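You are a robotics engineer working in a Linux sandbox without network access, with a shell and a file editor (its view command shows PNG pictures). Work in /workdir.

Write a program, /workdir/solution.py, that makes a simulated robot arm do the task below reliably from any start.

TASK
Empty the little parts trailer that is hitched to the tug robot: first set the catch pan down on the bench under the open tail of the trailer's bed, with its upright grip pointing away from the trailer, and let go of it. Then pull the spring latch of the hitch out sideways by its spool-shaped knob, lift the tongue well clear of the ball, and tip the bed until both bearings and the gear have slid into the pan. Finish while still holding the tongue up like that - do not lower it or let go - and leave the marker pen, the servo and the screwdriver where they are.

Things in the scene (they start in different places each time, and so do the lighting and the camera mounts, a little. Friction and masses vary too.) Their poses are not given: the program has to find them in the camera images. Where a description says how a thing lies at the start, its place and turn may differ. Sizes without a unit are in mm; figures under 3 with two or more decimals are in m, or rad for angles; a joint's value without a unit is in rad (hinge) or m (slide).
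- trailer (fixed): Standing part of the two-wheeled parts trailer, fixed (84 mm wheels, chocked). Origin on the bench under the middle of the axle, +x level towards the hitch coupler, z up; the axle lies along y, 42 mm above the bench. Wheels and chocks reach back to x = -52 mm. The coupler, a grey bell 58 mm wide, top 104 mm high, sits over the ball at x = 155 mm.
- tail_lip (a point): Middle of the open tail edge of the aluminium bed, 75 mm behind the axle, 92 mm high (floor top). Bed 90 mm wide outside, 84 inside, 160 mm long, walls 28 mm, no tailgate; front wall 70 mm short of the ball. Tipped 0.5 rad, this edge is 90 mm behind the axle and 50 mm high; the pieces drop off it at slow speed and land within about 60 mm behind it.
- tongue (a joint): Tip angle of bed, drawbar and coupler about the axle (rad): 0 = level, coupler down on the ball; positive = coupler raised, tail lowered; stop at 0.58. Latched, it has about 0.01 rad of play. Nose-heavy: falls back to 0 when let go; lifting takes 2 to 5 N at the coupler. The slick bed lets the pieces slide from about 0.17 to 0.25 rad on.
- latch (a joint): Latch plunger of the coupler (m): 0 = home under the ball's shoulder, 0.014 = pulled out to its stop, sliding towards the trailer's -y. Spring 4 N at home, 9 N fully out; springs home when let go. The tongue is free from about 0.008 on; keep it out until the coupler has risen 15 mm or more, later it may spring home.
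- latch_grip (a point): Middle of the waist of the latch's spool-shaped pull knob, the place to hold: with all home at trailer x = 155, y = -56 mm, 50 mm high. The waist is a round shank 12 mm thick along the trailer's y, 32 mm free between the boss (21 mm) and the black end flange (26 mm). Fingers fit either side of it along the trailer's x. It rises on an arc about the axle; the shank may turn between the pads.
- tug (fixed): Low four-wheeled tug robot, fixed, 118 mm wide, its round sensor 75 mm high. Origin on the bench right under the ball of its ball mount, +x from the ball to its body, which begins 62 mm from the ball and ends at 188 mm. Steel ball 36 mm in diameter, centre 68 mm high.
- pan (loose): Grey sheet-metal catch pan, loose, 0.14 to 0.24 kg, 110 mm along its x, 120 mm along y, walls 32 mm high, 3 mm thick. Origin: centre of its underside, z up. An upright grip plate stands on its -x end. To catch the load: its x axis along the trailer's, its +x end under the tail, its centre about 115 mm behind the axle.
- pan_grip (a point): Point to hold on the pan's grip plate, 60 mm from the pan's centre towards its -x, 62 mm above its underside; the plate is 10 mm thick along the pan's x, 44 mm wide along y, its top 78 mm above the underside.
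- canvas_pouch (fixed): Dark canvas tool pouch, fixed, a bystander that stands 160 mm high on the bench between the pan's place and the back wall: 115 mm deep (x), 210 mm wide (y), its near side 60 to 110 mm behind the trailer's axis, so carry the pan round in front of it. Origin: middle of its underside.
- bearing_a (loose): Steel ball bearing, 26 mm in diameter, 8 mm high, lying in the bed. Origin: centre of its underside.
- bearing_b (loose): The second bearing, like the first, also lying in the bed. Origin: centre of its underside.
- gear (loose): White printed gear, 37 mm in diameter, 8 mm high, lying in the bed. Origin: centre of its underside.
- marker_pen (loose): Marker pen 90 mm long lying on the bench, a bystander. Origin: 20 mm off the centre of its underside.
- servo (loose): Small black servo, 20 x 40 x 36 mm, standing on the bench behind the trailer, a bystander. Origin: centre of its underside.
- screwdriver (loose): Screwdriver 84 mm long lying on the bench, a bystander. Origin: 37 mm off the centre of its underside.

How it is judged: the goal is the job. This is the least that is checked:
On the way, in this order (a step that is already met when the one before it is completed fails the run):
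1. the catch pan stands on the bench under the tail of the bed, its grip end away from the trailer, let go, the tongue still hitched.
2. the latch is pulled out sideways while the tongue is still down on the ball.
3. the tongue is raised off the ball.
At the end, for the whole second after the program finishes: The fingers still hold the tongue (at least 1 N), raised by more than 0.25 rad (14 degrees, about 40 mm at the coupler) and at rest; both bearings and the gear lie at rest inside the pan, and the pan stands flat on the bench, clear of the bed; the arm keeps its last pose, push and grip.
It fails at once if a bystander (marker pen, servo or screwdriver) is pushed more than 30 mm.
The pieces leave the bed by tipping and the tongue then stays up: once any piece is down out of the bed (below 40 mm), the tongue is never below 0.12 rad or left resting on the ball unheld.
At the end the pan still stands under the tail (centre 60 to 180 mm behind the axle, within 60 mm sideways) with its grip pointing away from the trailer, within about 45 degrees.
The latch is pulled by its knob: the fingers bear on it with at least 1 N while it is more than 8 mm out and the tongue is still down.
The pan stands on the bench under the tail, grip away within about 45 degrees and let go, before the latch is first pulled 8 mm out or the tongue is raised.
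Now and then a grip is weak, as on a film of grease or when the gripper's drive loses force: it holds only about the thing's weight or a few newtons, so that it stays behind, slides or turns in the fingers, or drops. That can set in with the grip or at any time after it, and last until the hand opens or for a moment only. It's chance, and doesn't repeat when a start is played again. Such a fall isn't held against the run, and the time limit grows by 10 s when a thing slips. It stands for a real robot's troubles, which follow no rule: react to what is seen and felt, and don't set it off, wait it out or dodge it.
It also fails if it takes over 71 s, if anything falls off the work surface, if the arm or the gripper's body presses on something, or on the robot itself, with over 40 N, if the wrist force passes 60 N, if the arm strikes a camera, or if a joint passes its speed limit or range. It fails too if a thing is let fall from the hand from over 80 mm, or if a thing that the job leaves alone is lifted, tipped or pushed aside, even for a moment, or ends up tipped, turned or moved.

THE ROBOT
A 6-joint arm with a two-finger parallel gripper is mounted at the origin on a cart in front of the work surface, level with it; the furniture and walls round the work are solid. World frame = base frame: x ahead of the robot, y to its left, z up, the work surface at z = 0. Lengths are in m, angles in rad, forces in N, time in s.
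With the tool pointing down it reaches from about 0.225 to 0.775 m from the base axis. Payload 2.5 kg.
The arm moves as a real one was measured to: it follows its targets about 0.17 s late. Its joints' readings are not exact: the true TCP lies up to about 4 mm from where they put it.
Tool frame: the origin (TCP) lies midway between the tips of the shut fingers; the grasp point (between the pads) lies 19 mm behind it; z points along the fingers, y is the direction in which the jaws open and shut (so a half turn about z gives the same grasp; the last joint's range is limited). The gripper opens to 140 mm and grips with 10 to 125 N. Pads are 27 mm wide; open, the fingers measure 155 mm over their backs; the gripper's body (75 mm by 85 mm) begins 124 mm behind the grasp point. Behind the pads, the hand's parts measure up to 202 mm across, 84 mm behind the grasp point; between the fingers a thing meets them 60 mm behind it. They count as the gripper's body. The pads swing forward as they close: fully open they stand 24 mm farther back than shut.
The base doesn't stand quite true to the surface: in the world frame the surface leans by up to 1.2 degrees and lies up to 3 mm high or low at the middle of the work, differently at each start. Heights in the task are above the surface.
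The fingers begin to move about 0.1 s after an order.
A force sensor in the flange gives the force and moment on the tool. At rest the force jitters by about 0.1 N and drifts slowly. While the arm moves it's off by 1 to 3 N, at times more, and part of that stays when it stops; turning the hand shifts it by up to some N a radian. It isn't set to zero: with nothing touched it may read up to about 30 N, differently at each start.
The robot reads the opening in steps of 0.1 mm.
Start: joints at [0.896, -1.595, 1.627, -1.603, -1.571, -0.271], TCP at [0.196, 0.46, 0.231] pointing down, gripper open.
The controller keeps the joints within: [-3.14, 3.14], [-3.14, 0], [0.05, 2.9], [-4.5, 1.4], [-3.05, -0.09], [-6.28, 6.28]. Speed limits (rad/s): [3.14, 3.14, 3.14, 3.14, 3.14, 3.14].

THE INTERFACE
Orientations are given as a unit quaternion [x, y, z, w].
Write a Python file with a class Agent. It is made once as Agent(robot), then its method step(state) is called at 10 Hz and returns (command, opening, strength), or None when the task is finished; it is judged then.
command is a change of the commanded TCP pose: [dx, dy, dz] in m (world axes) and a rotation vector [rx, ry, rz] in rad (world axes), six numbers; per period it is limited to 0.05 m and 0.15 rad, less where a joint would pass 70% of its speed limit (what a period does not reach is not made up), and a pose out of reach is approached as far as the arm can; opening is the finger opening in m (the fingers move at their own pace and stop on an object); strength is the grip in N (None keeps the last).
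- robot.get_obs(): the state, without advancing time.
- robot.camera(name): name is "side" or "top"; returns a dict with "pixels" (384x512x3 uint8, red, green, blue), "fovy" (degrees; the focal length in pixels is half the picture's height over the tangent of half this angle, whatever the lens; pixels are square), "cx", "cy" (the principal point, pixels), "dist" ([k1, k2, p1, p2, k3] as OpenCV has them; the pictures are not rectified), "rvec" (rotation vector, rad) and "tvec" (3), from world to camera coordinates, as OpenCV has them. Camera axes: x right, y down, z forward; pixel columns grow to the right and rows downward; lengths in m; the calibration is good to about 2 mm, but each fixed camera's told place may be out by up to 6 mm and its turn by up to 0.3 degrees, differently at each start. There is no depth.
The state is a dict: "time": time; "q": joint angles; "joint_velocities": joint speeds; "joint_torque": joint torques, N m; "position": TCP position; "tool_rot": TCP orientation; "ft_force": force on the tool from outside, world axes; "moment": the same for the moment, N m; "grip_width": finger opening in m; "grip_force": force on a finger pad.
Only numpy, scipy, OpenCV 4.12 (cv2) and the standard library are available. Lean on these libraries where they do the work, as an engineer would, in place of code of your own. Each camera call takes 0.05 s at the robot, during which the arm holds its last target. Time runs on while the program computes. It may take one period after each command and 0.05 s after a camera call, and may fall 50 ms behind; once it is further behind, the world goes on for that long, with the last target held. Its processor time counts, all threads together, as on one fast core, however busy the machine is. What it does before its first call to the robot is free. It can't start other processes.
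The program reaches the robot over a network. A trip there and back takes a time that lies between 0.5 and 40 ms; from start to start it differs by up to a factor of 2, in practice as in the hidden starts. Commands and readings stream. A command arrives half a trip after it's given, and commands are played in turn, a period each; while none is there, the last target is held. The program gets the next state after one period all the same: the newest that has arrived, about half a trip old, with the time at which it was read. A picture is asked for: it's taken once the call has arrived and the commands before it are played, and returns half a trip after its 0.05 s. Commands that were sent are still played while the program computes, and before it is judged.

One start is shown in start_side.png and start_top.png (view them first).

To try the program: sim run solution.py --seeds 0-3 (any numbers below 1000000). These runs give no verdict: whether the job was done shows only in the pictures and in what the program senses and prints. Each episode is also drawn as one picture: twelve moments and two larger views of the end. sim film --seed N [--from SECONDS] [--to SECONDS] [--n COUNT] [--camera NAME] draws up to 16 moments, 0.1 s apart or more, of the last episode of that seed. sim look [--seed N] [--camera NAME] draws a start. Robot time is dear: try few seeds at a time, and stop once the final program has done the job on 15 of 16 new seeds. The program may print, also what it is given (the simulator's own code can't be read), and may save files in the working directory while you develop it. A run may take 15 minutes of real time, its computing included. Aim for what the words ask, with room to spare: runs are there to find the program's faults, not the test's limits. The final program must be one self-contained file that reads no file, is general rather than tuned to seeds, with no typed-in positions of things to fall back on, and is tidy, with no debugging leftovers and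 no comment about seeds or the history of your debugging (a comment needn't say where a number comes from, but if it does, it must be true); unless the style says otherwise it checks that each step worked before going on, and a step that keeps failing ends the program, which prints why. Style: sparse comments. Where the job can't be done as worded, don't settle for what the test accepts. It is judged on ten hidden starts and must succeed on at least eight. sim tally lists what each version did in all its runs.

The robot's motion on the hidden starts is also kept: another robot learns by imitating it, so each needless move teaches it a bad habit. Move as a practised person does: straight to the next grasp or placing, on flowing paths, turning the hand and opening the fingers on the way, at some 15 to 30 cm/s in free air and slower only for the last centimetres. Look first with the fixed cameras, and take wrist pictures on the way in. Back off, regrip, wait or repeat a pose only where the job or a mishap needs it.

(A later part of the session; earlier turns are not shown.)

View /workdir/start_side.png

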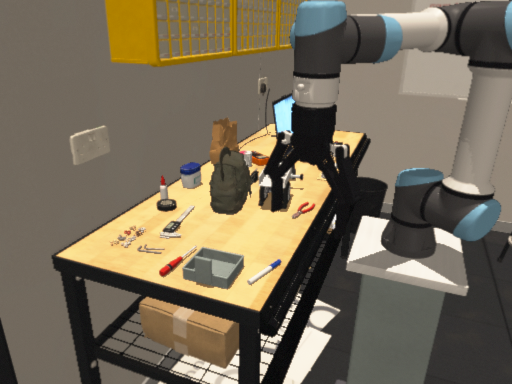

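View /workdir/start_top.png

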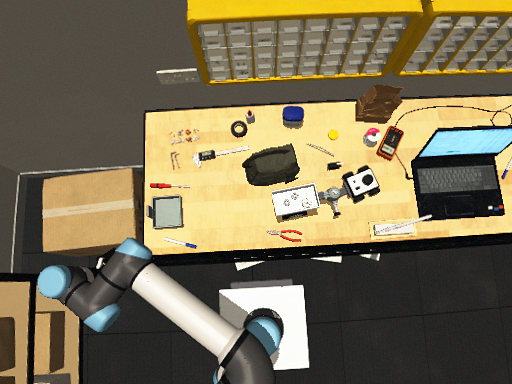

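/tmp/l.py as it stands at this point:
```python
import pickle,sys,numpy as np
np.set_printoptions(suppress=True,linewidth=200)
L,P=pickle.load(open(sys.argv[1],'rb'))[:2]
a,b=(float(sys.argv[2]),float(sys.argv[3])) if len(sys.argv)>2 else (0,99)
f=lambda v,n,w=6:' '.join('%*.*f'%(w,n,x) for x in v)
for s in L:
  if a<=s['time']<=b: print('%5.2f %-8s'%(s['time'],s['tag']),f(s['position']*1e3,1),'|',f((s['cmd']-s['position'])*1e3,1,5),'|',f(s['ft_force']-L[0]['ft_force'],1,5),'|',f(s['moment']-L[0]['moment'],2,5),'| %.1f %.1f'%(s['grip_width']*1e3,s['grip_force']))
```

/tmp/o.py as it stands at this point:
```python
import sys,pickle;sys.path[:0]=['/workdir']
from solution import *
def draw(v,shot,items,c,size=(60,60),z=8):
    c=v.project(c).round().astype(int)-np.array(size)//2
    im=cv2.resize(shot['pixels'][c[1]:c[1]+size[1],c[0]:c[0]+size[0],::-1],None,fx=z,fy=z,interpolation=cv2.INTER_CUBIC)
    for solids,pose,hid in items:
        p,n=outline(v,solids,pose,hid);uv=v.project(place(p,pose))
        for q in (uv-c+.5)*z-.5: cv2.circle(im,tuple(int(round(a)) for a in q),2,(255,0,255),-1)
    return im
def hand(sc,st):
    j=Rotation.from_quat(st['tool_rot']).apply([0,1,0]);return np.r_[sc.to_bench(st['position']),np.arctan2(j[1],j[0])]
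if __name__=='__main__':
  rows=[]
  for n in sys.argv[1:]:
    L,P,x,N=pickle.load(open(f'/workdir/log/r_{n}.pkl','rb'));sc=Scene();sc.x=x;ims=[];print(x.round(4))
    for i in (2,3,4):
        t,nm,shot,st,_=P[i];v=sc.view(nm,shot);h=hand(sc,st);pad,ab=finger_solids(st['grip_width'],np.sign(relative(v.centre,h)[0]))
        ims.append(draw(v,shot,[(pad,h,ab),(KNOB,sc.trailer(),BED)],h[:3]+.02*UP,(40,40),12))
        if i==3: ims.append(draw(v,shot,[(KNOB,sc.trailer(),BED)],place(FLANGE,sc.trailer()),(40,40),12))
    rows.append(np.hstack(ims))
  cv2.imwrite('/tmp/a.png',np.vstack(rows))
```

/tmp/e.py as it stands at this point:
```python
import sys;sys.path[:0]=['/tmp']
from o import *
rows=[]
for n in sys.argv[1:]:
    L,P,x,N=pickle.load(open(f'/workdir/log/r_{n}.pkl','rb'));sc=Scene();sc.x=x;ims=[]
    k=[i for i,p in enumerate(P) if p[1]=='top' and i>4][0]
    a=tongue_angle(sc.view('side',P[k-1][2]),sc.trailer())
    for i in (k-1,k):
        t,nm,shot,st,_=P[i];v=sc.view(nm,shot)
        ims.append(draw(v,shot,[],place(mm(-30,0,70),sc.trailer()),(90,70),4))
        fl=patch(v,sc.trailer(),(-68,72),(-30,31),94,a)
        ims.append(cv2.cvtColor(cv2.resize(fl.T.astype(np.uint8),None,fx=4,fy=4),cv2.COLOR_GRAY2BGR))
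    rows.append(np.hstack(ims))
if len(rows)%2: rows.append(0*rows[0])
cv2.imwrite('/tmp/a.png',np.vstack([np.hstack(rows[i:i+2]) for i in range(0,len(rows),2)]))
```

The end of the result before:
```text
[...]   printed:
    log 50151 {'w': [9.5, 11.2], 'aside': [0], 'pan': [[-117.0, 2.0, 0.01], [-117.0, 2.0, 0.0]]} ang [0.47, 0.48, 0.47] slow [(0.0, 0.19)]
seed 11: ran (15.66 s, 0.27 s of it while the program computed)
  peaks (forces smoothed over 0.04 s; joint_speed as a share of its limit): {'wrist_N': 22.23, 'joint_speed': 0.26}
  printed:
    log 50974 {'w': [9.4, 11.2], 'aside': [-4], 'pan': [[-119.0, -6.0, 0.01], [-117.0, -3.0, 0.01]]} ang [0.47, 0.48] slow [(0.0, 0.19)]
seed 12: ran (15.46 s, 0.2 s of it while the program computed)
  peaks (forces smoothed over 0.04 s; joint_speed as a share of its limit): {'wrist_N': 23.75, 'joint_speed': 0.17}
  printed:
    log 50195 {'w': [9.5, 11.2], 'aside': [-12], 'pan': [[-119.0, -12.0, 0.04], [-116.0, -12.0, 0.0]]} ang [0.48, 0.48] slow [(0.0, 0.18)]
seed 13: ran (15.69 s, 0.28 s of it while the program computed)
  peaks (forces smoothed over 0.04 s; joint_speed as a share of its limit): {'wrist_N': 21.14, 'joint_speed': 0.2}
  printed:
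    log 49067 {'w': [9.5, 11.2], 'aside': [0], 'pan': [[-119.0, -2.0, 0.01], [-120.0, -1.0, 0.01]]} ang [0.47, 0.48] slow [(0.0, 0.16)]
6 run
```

```bash
cd /workdir; python3 /tmp/l.py log/r_50195.pkl 0 20
cat > /tmp/e.py <<'E'
import sys;sys.path[:0]=['/tmp']
from o import *
rows=[]
for n in sys.argv[1:]:
    L,P,x,N=pickle.load(open(f'/workdir/log/r_{n}.pkl','rb'));sc=Scene();sc.x=x;ims=[]
    for i in (-2,-1):
        t,nm,shot,st,_=P[i];v=sc.view(nm,shot)
        ims.append(draw(v,shot,[],place(mm(-50,0,60),sc.trailer()),(70,76) if nm=='side' else (86,76),4))
    im=np.hstack(ims);cv2.putText(im,n,(5,20),0,.7,(255,0,255),2);rows.append(im)
while len(rows)%3: rows.append(0*rows[0])
cv2.imwrite('/tmp/a.png',np.vstack([np.hstack(rows[i:i+3]) for i in range(0,len(rows),3)]))
E
python3 /tmp/e.py 51819 50650 50151 50974 50195 49067
```

View /tmp/a.png

```text
 0.00 grasp_pan/move      196.5  459.8  231.2 |   2.5  -1.8  -1.0 |   0.0   0.0   0.0 |  0.00  0.00  0.00 | 140.0 0.0
 0.34 grasp_pan/move      196.6  459.7  231.2 |   9.8  -7.0  -4.0 |  -0.4  -0.0  -0.2 |  0.03  0.03  0.02 | 140.0 0.0
 0.44 grasp_pan/move      198.0  458.8  230.6 |  20.8 -14.7  -8.5 |  -0.7   0.8  -0.2 |  0.07  0.03  0.01 | 121.9 0.0
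 0.54 grasp_pan/move      202.6  455.5  228.7 |  33.4 -23.7 -13.9 |  -1.8   0.5   0.1 |  0.10  0.06  0.04 | 96.8 0.0
 0.64 grasp_pan/move      211.7  449.3  225.1 |  44.9 -31.9 -19.3 |  -2.2   1.4   1.0 |  0.05  0.04  0.03 | 71.8 0.0
 0.74 grasp_pan/move      225.5  439.8  219.4 |  51.5 -36.9 -23.2 |  -1.6   1.2   0.2 |  0.08  0.09  0.04 | 47.6 0.0
 0.84 grasp_pan/move      243.1  427.5  211.8 |  54.0 -38.9 -25.7 |  -2.7   1.7   0.5 |  0.00 -0.02  0.05 | 46.0 0.0
 0.94 grasp_pan/move      262.7  413.9  203.0 |  53.7 -38.8 -27.6 |  -1.0   0.4   1.0 | -0.01 -0.02  0.03 | 46.0 0.0
 1.04 grasp_pan/move      282.8  399.8  193.3 |  50.2 -36.4 -28.5 |  -1.9   1.1   0.8 | -0.02 -0.04  0.08 | 46.0 0.0
 1.14 grasp_pan/move      302.3  385.9  183.1 |  44.1 -32.1 -28.6 |  -0.9   0.9  -0.5 | -0.05 -0.06  0.09 | 46.0 0.0
 1.24 grasp_pan/move      320.2  373.2  172.6 |  36.4 -26.5 -28.7 |  -0.6   0.1  -1.3 | -0.10 -0.07  0.11 | 46.0 0.0
 1.34 grasp_pan/move      335.6  362.1  162.2 |  26.7 -19.5 -29.2 |   0.0   0.5  -0.6 | -0.09 -0.08  0.13 | 46.0 0.0
 1.44 grasp_pan/move      348.0  353.2  151.7 |  14.8 -11.0 -32.2 |   0.7   1.5   0.5 | -0.14 -0.06  0.10 | 46.0 0.0
 1.54 grasp_pan/move      356.7  347.0  140.8 |   6.2  -4.8 -40.4 |  -1.7   1.0   1.0 | -0.12 -0.10  0.15 | 46.0 0.0
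 1.64 grasp_pan/move      361.0  344.0  128.5 |   1.9  -1.8 -45.7 |  -1.2   0.1   1.7 | -0.07 -0.04  0.15 | 46.0 0.0
 1.74 grasp_pan/move      362.6  342.9  112.9 |   0.3  -0.7 -44.4 |  -1.8   0.9   0.4 | -0.05 -0.00  0.17 | 46.0 0.0
 1.84 grasp_pan/move      363.0  342.5   95.8 |  -0.1  -0.3 -38.5 |  -0.2   0.8   0.8 | -0.04  0.03  0.14 | 46.0 0.0
 1.94 grasp_pan/move      363.1  342.4   79.9 |  -0.2  -0.2 -30.6 |  -0.1   1.9   0.7 | -0.03  0.03  0.13 | 46.0 0.0
 2.04 grasp_pan/move      363.0  342.3   66.6 |  -0.1  -0.1 -21.7 |  -0.2   0.8   0.9 | -0.02  0.01  0.16 | 46.0 0.0
 2.14 grasp_pan/move      362.9  342.2   56.4 |  -0.0  -0.0 -13.5 |  -0.4   1.0  -0.9 | -0.04  0.03  0.14 | 46.0 0.0
 2.24 grasp_pan/settle    362.8  342.2   49.5 |   0.0   0.0  -6.6 |  -0.5   1.2  -0.1 | -0.03  0.02  0.15 | 46.0 0.0
 2.34 close/close         362.9  342.2   45.4 |   0.0   0.0  -2.6 |  -1.2   0.4   0.2 |  0.00  0.00  0.17 | 46.0 0.0
 2.44 close/close         362.8  342.2   43.6 |   0.1   0.0  -0.8 |  -1.1   0.9  -0.0 | -0.02  0.02  0.16 | 46.0 0.0
 2.54 close/close         362.9  342.2   43.1 |   0.0   0.0  -0.2 |  -0.7   0.6   0.5 | -0.02  0.03  0.14 | 27.8 0.0
 2.64 close/close         363.0  342.3   43.1 |  -0.2  -0.1  -0.2 |  -1.6   1.5   2.8 | -0.20  0.08  0.11 | 9.5 16.2
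 2.74 carry/move          363.0  342.3   43.1 |  -0.2  -0.0   3.5 |  -2.0   1.6   3.2 | -0.18  0.07  0.11 | 9.5 16.3
 2.98 carry/move          363.0  342.2   43.2 |  -0.2   0.1  13.0 |  -0.8   0.7   2.0 | -0.40 -0.14  0.12 | 9.5 15.8
 3.08 carry/move          362.7  342.1   44.9 |   0.1   0.3  22.6 |  -0.9   0.7  -2.8 |  0.05  0.08  0.14 | 9.5 15.7
 3.18 carry/move          362.6  342.2   50.7 |   0.7  -1.5  24.2 |  -1.2   0.3  -2.6 |  0.02  0.04  0.15 | 9.5 15.7
 3.28 carry/move          362.7  342.2   59.7 |   3.5 -11.4  18.3 |  -1.1   0.8  -2.3 |  0.04  0.02  0.17 | 9.5 15.7
 3.38 carry/move          363.2  341.2   68.4 |   8.0 -26.9  12.0 |  -0.5   2.1  -2.6 |  0.14  0.09  0.15 | 9.5 15.7
 3.48 carry/move          364.8  335.6   74.2 |  12.9 -43.1   8.1 |  -1.5   2.3  -2.1 |  0.20  0.12  0.15 | 9.5 15.7
 3.58 carry/move          368.4  323.8   77.9 |  16.1 -53.7   5.8 |  -1.1   2.2  -2.5 |  0.19  0.12  0.15 | 9.5 15.7
 3.68 carry/move          373.8  306.4   80.5 |  17.4 -58.7   4.2 |   0.7   1.6  -1.9 |  0.10  0.08  0.15 | 9.5 15.7
 3.78 carry/move          380.1  285.8   82.4 |  17.8 -60.5   3.1 |  -2.3   0.3  -1.7 |  0.07  0.03  0.17 | 9.5 15.7
 3.88 carry/move          386.8  264.0   83.7 |  17.9 -61.1   2.4 |  -1.5   1.5  -2.9 |  0.03  0.05  0.18 | 9.5 15.7
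 3.98 carry/move          393.5  241.8   84.7 |  17.9 -61.3   1.9 |  -0.3   2.7  -1.1 | -0.01  0.03  0.19 | 9.5 15.7
 4.08 carry/move          400.2  219.5   85.5 |  17.9 -61.4   1.5 |  -1.3   3.4  -2.2 |  0.01  0.05  0.18 | 9.5 15.7
 4.18 carry/move          406.9  197.1   86.1 |  18.0 -61.5   1.2 |  -1.5   2.0  -1.8 |  0.03  0.06  0.20 | 9.5 15.7
 4.28 carry/move          413.7  174.7   86.6 |  17.9 -61.5   0.9 |  -1.9   2.1  -2.2 |  0.02  0.05  0.21 | 9.5 15.7
 4.38 carry/move          420.4  152.3   86.9 |  18.0 -61.6   0.8 |  -0.1   2.0  -2.3 |  0.01  0.04  0.23 | 9.5 15.7
 4.48 carry/move          427.2  130.0   87.2 |  18.0 -61.6   0.5 |  -0.6   1.5  -2.2 | -0.03  0.05  0.26 | 9.5 15.7
 4.58 carry/move          433.9  107.6   87.4 |  18.0 -61.6   0.2 |  -0.2   1.3  -2.3 |  0.02  0.04  0.28 | 9.5 15.7
 4.68 carry/move          440.6   85.2   87.5 |  18.0 -61.7  -0.1 |  -0.2   2.2  -2.0 |  0.05  0.06  0.27 | 9.5 15.7
 4.78 carry/move          447.4   62.8   87.5 |  18.0 -61.7  -0.6 |   0.7   2.1  -2.4 |  0.02  0.09  0.29 | 9.5 15.7
 4.88 carry/move          454.1   40.5   87.4 |  17.7 -60.7  -1.2 |  -1.0   4.5  -2.9 |  0.60  0.03  0.32 | 9.4 15.9
 4.98 carry/move          460.8   18.1   87.1 |  16.5 -56.6  -1.9 |   0.3   1.5  -2.8 |  0.01  0.08  0.29 | 9.4 16.0
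 5.08 carry/move          467.4   -3.7   86.6 |  14.5 -49.9  -2.7 |  -1.0   0.6  -3.3 | -0.08  0.05  0.33 | 9.4 16.0
 5.18 carry/move          473.3  -23.7   85.7 |  12.1 -41.7  -3.7 |  -1.5   1.7  -2.1 | -0.03  0.02  0.32 | 9.4 16.0
 5.28 carry/move          478.3  -41.0   84.6 |   9.4 -32.1  -5.9 |  -0.2   1.1  -1.9 | -0.07  0.03  0.31 | 9.4 16.0
 5.38 carry/move          482.5  -55.1   83.0 |   5.6 -19.0 -12.7 |  -0.6   1.7  -1.9 | -0.07  0.02  0.32 | 9.4 16.0
 5.48 carry/move          485.6  -65.6   80.4 |   2.5  -8.7 -19.2 |  -0.7   0.5  -1.2 | -0.12  0.01  0.31 | 9.4 16.1
 5.58 carry/move          487.2  -71.2   74.9 |   1.0  -3.2 -19.0 |  -0.1   0.7  -2.2 | -0.06  0.04  0.31 | 9.4 16.1
 5.68 carry/move          487.8  -73.3   67.2 |   0.4  -1.1 -14.5 |  -0.2   0.8  -3.1 |  0.02  0.07  0.31 | 9.4 16.1
 5.78 carry/set_down      487.9  -73.9   60.4 |   0.3  -0.4  -8.6 |  -0.3   1.3  -1.5 |  0.07  0.04  0.32 | 9.4 16.0
 5.88 carry/set_down      488.0  -74.2   55.8 |   0.2  -0.2  -4.8 |   0.3   0.5  -1.8 |  0.07  0.05  0.31 | 9.4 16.0
 5.98 carry/set_down      488.0  -74.2   53.1 |   0.2  -0.1  -3.1 |   0.1   1.7  -1.6 |  0.08  0.09  0.30 | 9.4 16.0
 6.08 carry/set_down      488.0  -74.3   51.7 |   0.2  -0.1  -2.5 |   0.6   1.8   1.2 |  0.10  0.12  0.27 | 9.4 16.4
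 6.18 deliver_p/release   488.6  -74.5   51.4 |  -0.4   0.1   0.3 |  -3.7   3.9  18.7 |  0.70  1.43  0.22 | 9.4 18.2
 6.28 deliver_p/release   489.1  -74.7   51.3 |  -0.9   0.3   0.4 |  -5.1   4.4  24.8 |  0.88  1.84  0.20 | 9.4 18.9
 6.38 reach_kno/move      488.2  -74.4   50.8 |  -0.1   0.0   4.7 |   0.1   0.9   0.0 |  0.00  0.11  0.27 | 27.5 0.0
 6.55 reach_kno/move      488.2  -74.4   51.7 |  -0.3  -0.2  13.6 |  -0.1   0.9  -0.2 | -0.01  0.11  0.29 | 32.0 0.0
 6.65 reach_kno/move      488.0  -74.3   53.8 |  -1.4  -1.6  28.4 |  -0.1   0.6  -0.1 | -0.00  0.08  0.30 | 39.9 0.0
 6.75 reach_kno/move      487.8  -74.5   60.1 |  -4.3  -5.2  44.0 |   0.2   1.5   0.2 | -0.03  0.08  0.31 | 40.0 0.0
 6.85 reach_kno/move      487.1  -75.3   72.1 |  -8.0 -10.0  51.1 |   0.0   2.6  -1.0 | -0.05  0.06  0.29 | 40.0 0.0
 6.95 reach_kno/move      485.4  -77.8   89.6 | -10.9 -14.6  48.2 |   1.3   3.0  -0.8 | -0.03  0.09  0.29 | 40.0 0.0
 7.05 reach_kno/move      482.3  -82.2  108.7 | -12.1 -25.2  40.1 |   1.1   2.2  -0.9 | -0.03  0.08  0.30 | 40.0 0.0
 7.15 reach_kno/move      478.2  -88.4  125.7 | -12.1 -42.9  31.5 |  -1.3   1.4  -0.3 |  0.05  0.09  0.30 | 40.0 0.0
 7.25 reach_kno/move      473.9  -99.1  139.4 | -11.1 -59.0  23.0 |  -0.9   1.9   1.3 |  0.12  0.08  0.30 | 40.0 0.0
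 7.35 reach_kno/move      469.9 -116.9  149.9 |  -9.8 -68.5  15.6 |   0.5   2.2   1.3 |  0.08  0.11  0.28 | 40.0 0.0
 7.45 reach_kno/move      466.3 -140.1  157.5 |  -8.5 -72.8  10.0 |   0.0   1.3   1.1 | -0.01  0.09  0.32 | 40.0 0.0
 7.55 reach_kno/move      463.2 -165.9  162.4 |  -7.5 -74.4   6.0 |   1.7   1.7  -0.3 | -0.07  0.11  0.30 | 40.0 0.0
 7.65 reach_kno/move      460.6 -192.8  165.5 |  -6.8 -75.1   3.2 |  -0.9   1.6   0.6 | -0.04  0.08  0.31 | 40.0 0.0
 7.75 reach_kno/move      458.2 -220.0  167.4 |  -6.3 -75.4   0.9 |  -0.6   2.2   0.5 | -0.08  0.10  0.30 | 40.0 0.0
 7.85 reach_kno/move      456.2 -247.4  168.3 |  -6.1 -75.4  -1.5 |  -0.1   1.6   0.5 | -0.03  0.08  0.31 | 40.0 0.0
 7.95 reach_kno/move      454.2 -274.9  168.5 |  -5.9 -74.0  -4.5 |  -0.5   2.0   0.6 | -0.08  0.07  0.31 | 40.0 0.0
 8.05 reach_kno/move      452.3 -302.4  167.8 |  -5.5 -68.9  -8.2 |  -1.4   1.4  -0.4 | -0.05  0.07  0.31 | 40.0 0.0
 8.15 reach_kno/move      450.4 -329.1  165.8 |  -4.8 -60.5 -12.7 |  -1.8   1.0  -0.1 | -0.10  0.08  0.33 | 40.0 0.0
 8.25 reach_kno/move      448.6 -353.5  162.5 |  -3.8 -49.2 -18.4 |   0.9   0.9   0.5 | -0.11  0.07  0.32 | 40.0 0.0
 8.35 reach_kno/move      447.1 -374.5  157.3 |  -2.6 -33.7 -25.5 |  -0.3   1.2   0.4 | -0.19  0.08  0.31 | 40.0 0.0
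 8.45 reach_kno/move      445.9 -391.1  149.9 |  -1.3 -17.4 -35.9 |   0.0   1.4   0.5 | -0.19  0.09  0.31 | 40.0 0.0
 8.55 reach_kno/move      445.1 -401.6  139.6 |  -0.4  -7.1 -47.2 |  -1.2   1.3   1.2 | -0.17  0.07  0.33 | 40.0 0.0
 8.65 reach_kno/move      444.9 -406.5  125.3 |  -0.1  -2.4 -51.6 |  -0.3   0.7   1.0 | -0.10  0.08  0.31 | 40.0 0.0
 8.75 reach_kno/move      444.9 -408.3  107.0 |  -0.0  -0.8 -48.6 |   0.3   2.2   0.0 | -0.03  0.07  0.29 | 40.0 0.0
 8.85 reach_kno/move      445.0 -408.9   87.8 |   0.0  -0.3 -41.3 |  -0.9   1.2  -0.3 | -0.02  0.03  0.34 | 40.0 0.0
 8.95 reach_kno/move      445.0 -409.1   70.7 |   0.1  -0.2 -32.5 |  -0.4   0.3  -0.2 | -0.04  0.08  0.29 | 40.0 0.0
 9.05 reach_kno/move      445.0 -409.2   56.5 |   0.1  -0.2 -22.5 |   0.0   2.0   0.5 | -0.02  0.03  0.33 | 40.0 0.0
 9.15 reach_kno/move      445.0 -409.2   45.7 |   0.1  -0.1 -14.5 |   0.1   0.8  -0.6 | -0.02  0.08  0.30 | 40.0 0.0
 9.25 reach_kno/settle    445.0 -409.2   38.5 |   0.1  -0.1  -7.3 |  -0.1   0.5   0.2 |  0.01  0.09  0.27 | 40.0 0.0
 9.35 tip_bed/grasp_kno   445.0 -409.3   34.1 |  -0.5   1.9  -3.3 |  -0.5   1.3   0.1 | -0.01  0.05  0.33 | 40.0 0.0
 9.57 close/close         445.1 -409.3   31.4 |  -0.5   1.9  -0.6 |  -0.2   0.6   0.5 | -0.02  0.06  0.28 | 40.0 0.0
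 9.68 close/close         444.8 -408.4   31.1 |  -0.3   1.0  -0.2 |  -0.2   0.9   0.6 | -0.01  0.08  0.31 | 40.0 0.0
 9.78 close/close         444.7 -407.7   30.9 |  -0.1   0.3  -0.1 |  -0.7   1.3   0.5 |  0.01  0.06  0.31 | 21.8 0.0
 9.88 close/close         444.6 -407.1   30.9 |  -0.1  -0.2  -0.0 |  -1.5   4.1   3.2 |  1.07  0.40  0.27 | 11.2 15.3
 9.97 pull_latc/shift     444.6 -407.1   30.9 |  -3.0  -0.3  -0.1 |  -1.3   3.9   2.5 |  0.90  0.30  0.28 | 11.2 15.3
10.07 pull_latc/shift     444.5 -407.2   30.9 |  -5.9  -0.2  -0.1 |   0.3   3.8   3.2 |  0.86 -0.13  0.26 | 10.6 30.4
10.18 pull_latc/shift     443.6 -407.1   31.0 |  -8.0  -0.3  -0.2 |   4.5   2.5   0.5 |  0.41 -1.30  0.24 | 10.6 30.2
10.28 pull_latc/shift     441.2 -407.2   30.9 |  -8.6  -0.3  -0.2 |   5.7   2.1  -1.2 |  0.25 -1.52  0.24 | 10.6 30.1
10.38 pull_latc/shift     438.4 -407.2   30.9 |  -6.9  -0.3  -0.2 |   5.8   2.0  -0.9 |  0.16 -1.82  0.26 | 10.6 30.0
10.47 pull_latc/shift     435.7 -407.2   30.9 |  -5.1  -0.3  -0.1 |   7.2   1.3  -2.0 |  0.05 -2.11  0.24 | 10.6 30.0
10.57 pull_latc/shift     433.7 -407.3   30.9 |  -4.2  -0.3  -0.1 |   8.1   1.5  -2.2 | -0.01 -2.34  0.23 | 10.6 29.9
10.68 pull_latc/shift     432.4 -407.3   30.9 |  -3.9  -0.3  -0.1 |   8.5   1.3  -2.3 | -0.07 -2.47  0.25 | 10.6 29.9
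10.78 pull_latc/shift     431.4 -407.3   30.9 |  -3.8  -0.3  -0.1 |   8.4   1.0  -2.6 | -0.10 -2.63  0.23 | 10.6 29.9
10.88 pull_latc/shift     430.4 -407.3   30.8 |  -3.8  -0.3  -0.1 |   8.8   0.1  -2.8 | -0.10 -2.72  0.23 | 10.6 29.9
10.97 pull_latc/shift     430.1 -407.3   31.0 |  -0.7  -0.2  -0.3 |  16.8   0.1  -3.0 | -0.20 -5.20  0.28 | 10.6 29.8
11.07 swing/shift         430.0 -407.3   31.3 |  -0.1  -0.2   0.4 |  20.7   0.8  -3.7 | -0.23 -6.44  0.28 | 10.6 29.8
11.18 swing/shift         430.2 -407.2   31.2 |  -0.3  -0.1   2.2 |  13.7   0.1  -3.9 | -0.19 -4.38  0.27 | 10.6 29.8
11.28 swing/shift         430.4 -407.2   31.3 |  -0.5   0.1   4.6 |   8.0   0.1  -4.4 | -0.20 -2.69  0.25 | 10.6 29.8
11.38 swing/shift         430.7 -407.1   32.4 |  -0.8   0.4   7.0 |   8.3   0.1  -4.4 | -0.26 -2.71  0.28 | 10.6 29.7
11.47 swing/shift         430.8 -407.0   34.3 |  -0.9   0.7   8.5 |   7.9  -0.0  -4.3 | -0.40 -2.69  0.25 | 10.6 29.7
11.57 swing/shift         430.8 -406.8   37.1 |  -1.0   1.0   9.2 |   8.4   0.8  -4.7 | -0.64 -2.72  0.28 | 10.6 29.6
11.68 swing/shift         430.8 -406.4   40.3 |  -1.0   1.2   9.4 |   9.0   0.6  -6.1 | -0.69 -2.69  0.27 | 10.6 29.5
11.78 swing/shift         430.8 -406.0   43.7 |  -1.0   1.5   9.4 |   8.2   0.4  -5.2 | -0.67 -2.70  0.29 | 10.6 29.5
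11.88 swing/shift         430.8 -405.5   47.1 |  -1.0   1.7   9.4 |   8.8   0.5  -5.8 | -0.69 -2.70  0.29 | 10.6 29.4
11.97 swing/shift         430.7 -404.9   50.6 |  -1.0   1.9   9.3 |   8.7   0.3  -5.1 | -0.70 -2.65  0.29 | 10.6 29.3
12.07 swing/shift         430.7 -404.2   54.0 |  -1.0   2.1   9.3 |   8.7  -0.5  -5.7 | -0.83 -2.68  0.28 | 10.6 29.2
12.18 swing/shift         430.7 -403.4   57.4 |  -1.0   2.4   9.2 |   8.4  -0.3  -5.8 | -0.79 -2.69  0.30 | 10.6 29.1
12.28 swing/shift         430.7 -402.6   60.8 |  -1.0   2.6   9.1 |   8.1  -0.1  -4.7 | -0.83 -2.69  0.31 | 10.6 29.1
12.38 swing/shift         430.6 -401.7   64.1 |  -1.0   2.9   9.0 |   8.0  -0.9  -5.7 | -0.93 -2.67  0.32 | 10.6 29.0
12.47 swing/shift         430.6 -400.8   67.5 |  -1.0   3.1   8.9 |   8.2  -0.6  -5.5 | -1.01 -2.69  0.31 | 10.6 28.9
12.57 swing/shift         430.6 -399.7   70.8 |  -1.1   3.3   8.8 |   7.7  -0.3  -5.0 | -1.09 -2.73  0.33 | 10.6 28.8
12.68 swing/shift         430.5 -398.6   74.1 |  -1.1   3.6   8.7 |   7.9  -0.1  -5.3 | -1.14 -2.72  0.34 | 10.6 28.8
12.78 swing/shift         430.5 -397.4   77.4 |  -1.1   3.7   8.6 |   7.9  -0.5  -3.0 | -0.82 -2.65  0.28 | 10.6 28.9
12.88 swing/shift         430.5 -396.1   80.7 |  -1.1   3.9   8.5 |   8.1  -0.1  -2.5 | -0.72 -2.65  0.28 | 10.6 28.9
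12.97 swing/shift         430.5 -394.8   83.9 |  -1.1   4.1   8.4 |   8.3  -0.8  -2.7 | -0.80 -2.62  0.27 | 10.6 28.9
13.07 swing/shift         430.4 -393.4   87.1 |  -1.1   4.4   8.3 |   7.9  -0.9  -2.7 | -0.82 -2.70  0.28 | 10.6 31.0
13.18 swing/shift         430.4 -392.0   90.2 |  -1.1   4.2   7.4 |   8.3  -1.1  -3.5 | -1.17 -2.69  0.28 | 10.6 31.5
13.28 swing/shift         430.3 -390.5   93.3 |  -1.1   3.5   5.9 |   7.9  -1.7  -4.0 | -1.43 -2.70  0.29 | 10.6 31.4
13.38 swing/shift         430.3 -389.0   96.0 |  -1.1   2.5   3.9 |   7.6  -1.2  -2.9 | -1.00 -2.69  0.28 | 10.6 32.7
13.47 empty_bed/shift     430.3 -387.9   98.0 |  -1.0   1.4   1.9 |   7.6  -1.5  -3.4 | -1.16 -2.72  0.30 | 10.6 32.7
13.57 empty_bed/shift     430.2 -387.3   99.3 |  -1.0   0.6   0.6 |   7.9  -2.0  -3.5 | -1.20 -2.72  0.29 | 10.6 32.6
13.81 empty_bed/shift     430.2 -386.9  100.1 |  -1.0   0.2  -0.2 |   8.0  -1.6  -3.7 | -1.34 -2.74  0.27 | 10.6 32.7
13.91 empty_bed/shift     430.2 -386.9  100.1 |  -0.9   0.1  -0.2 |   7.5  -2.0  -3.3 | -1.30 -2.73  0.29 | 10.6 32.6
14.14 job                 430.2 -386.9  100.1 |  -0.9   0.1  -0.2 |   8.2  -2.0  -3.7 | -1.25 -2.71  0.28 | 10.6 32.6
```

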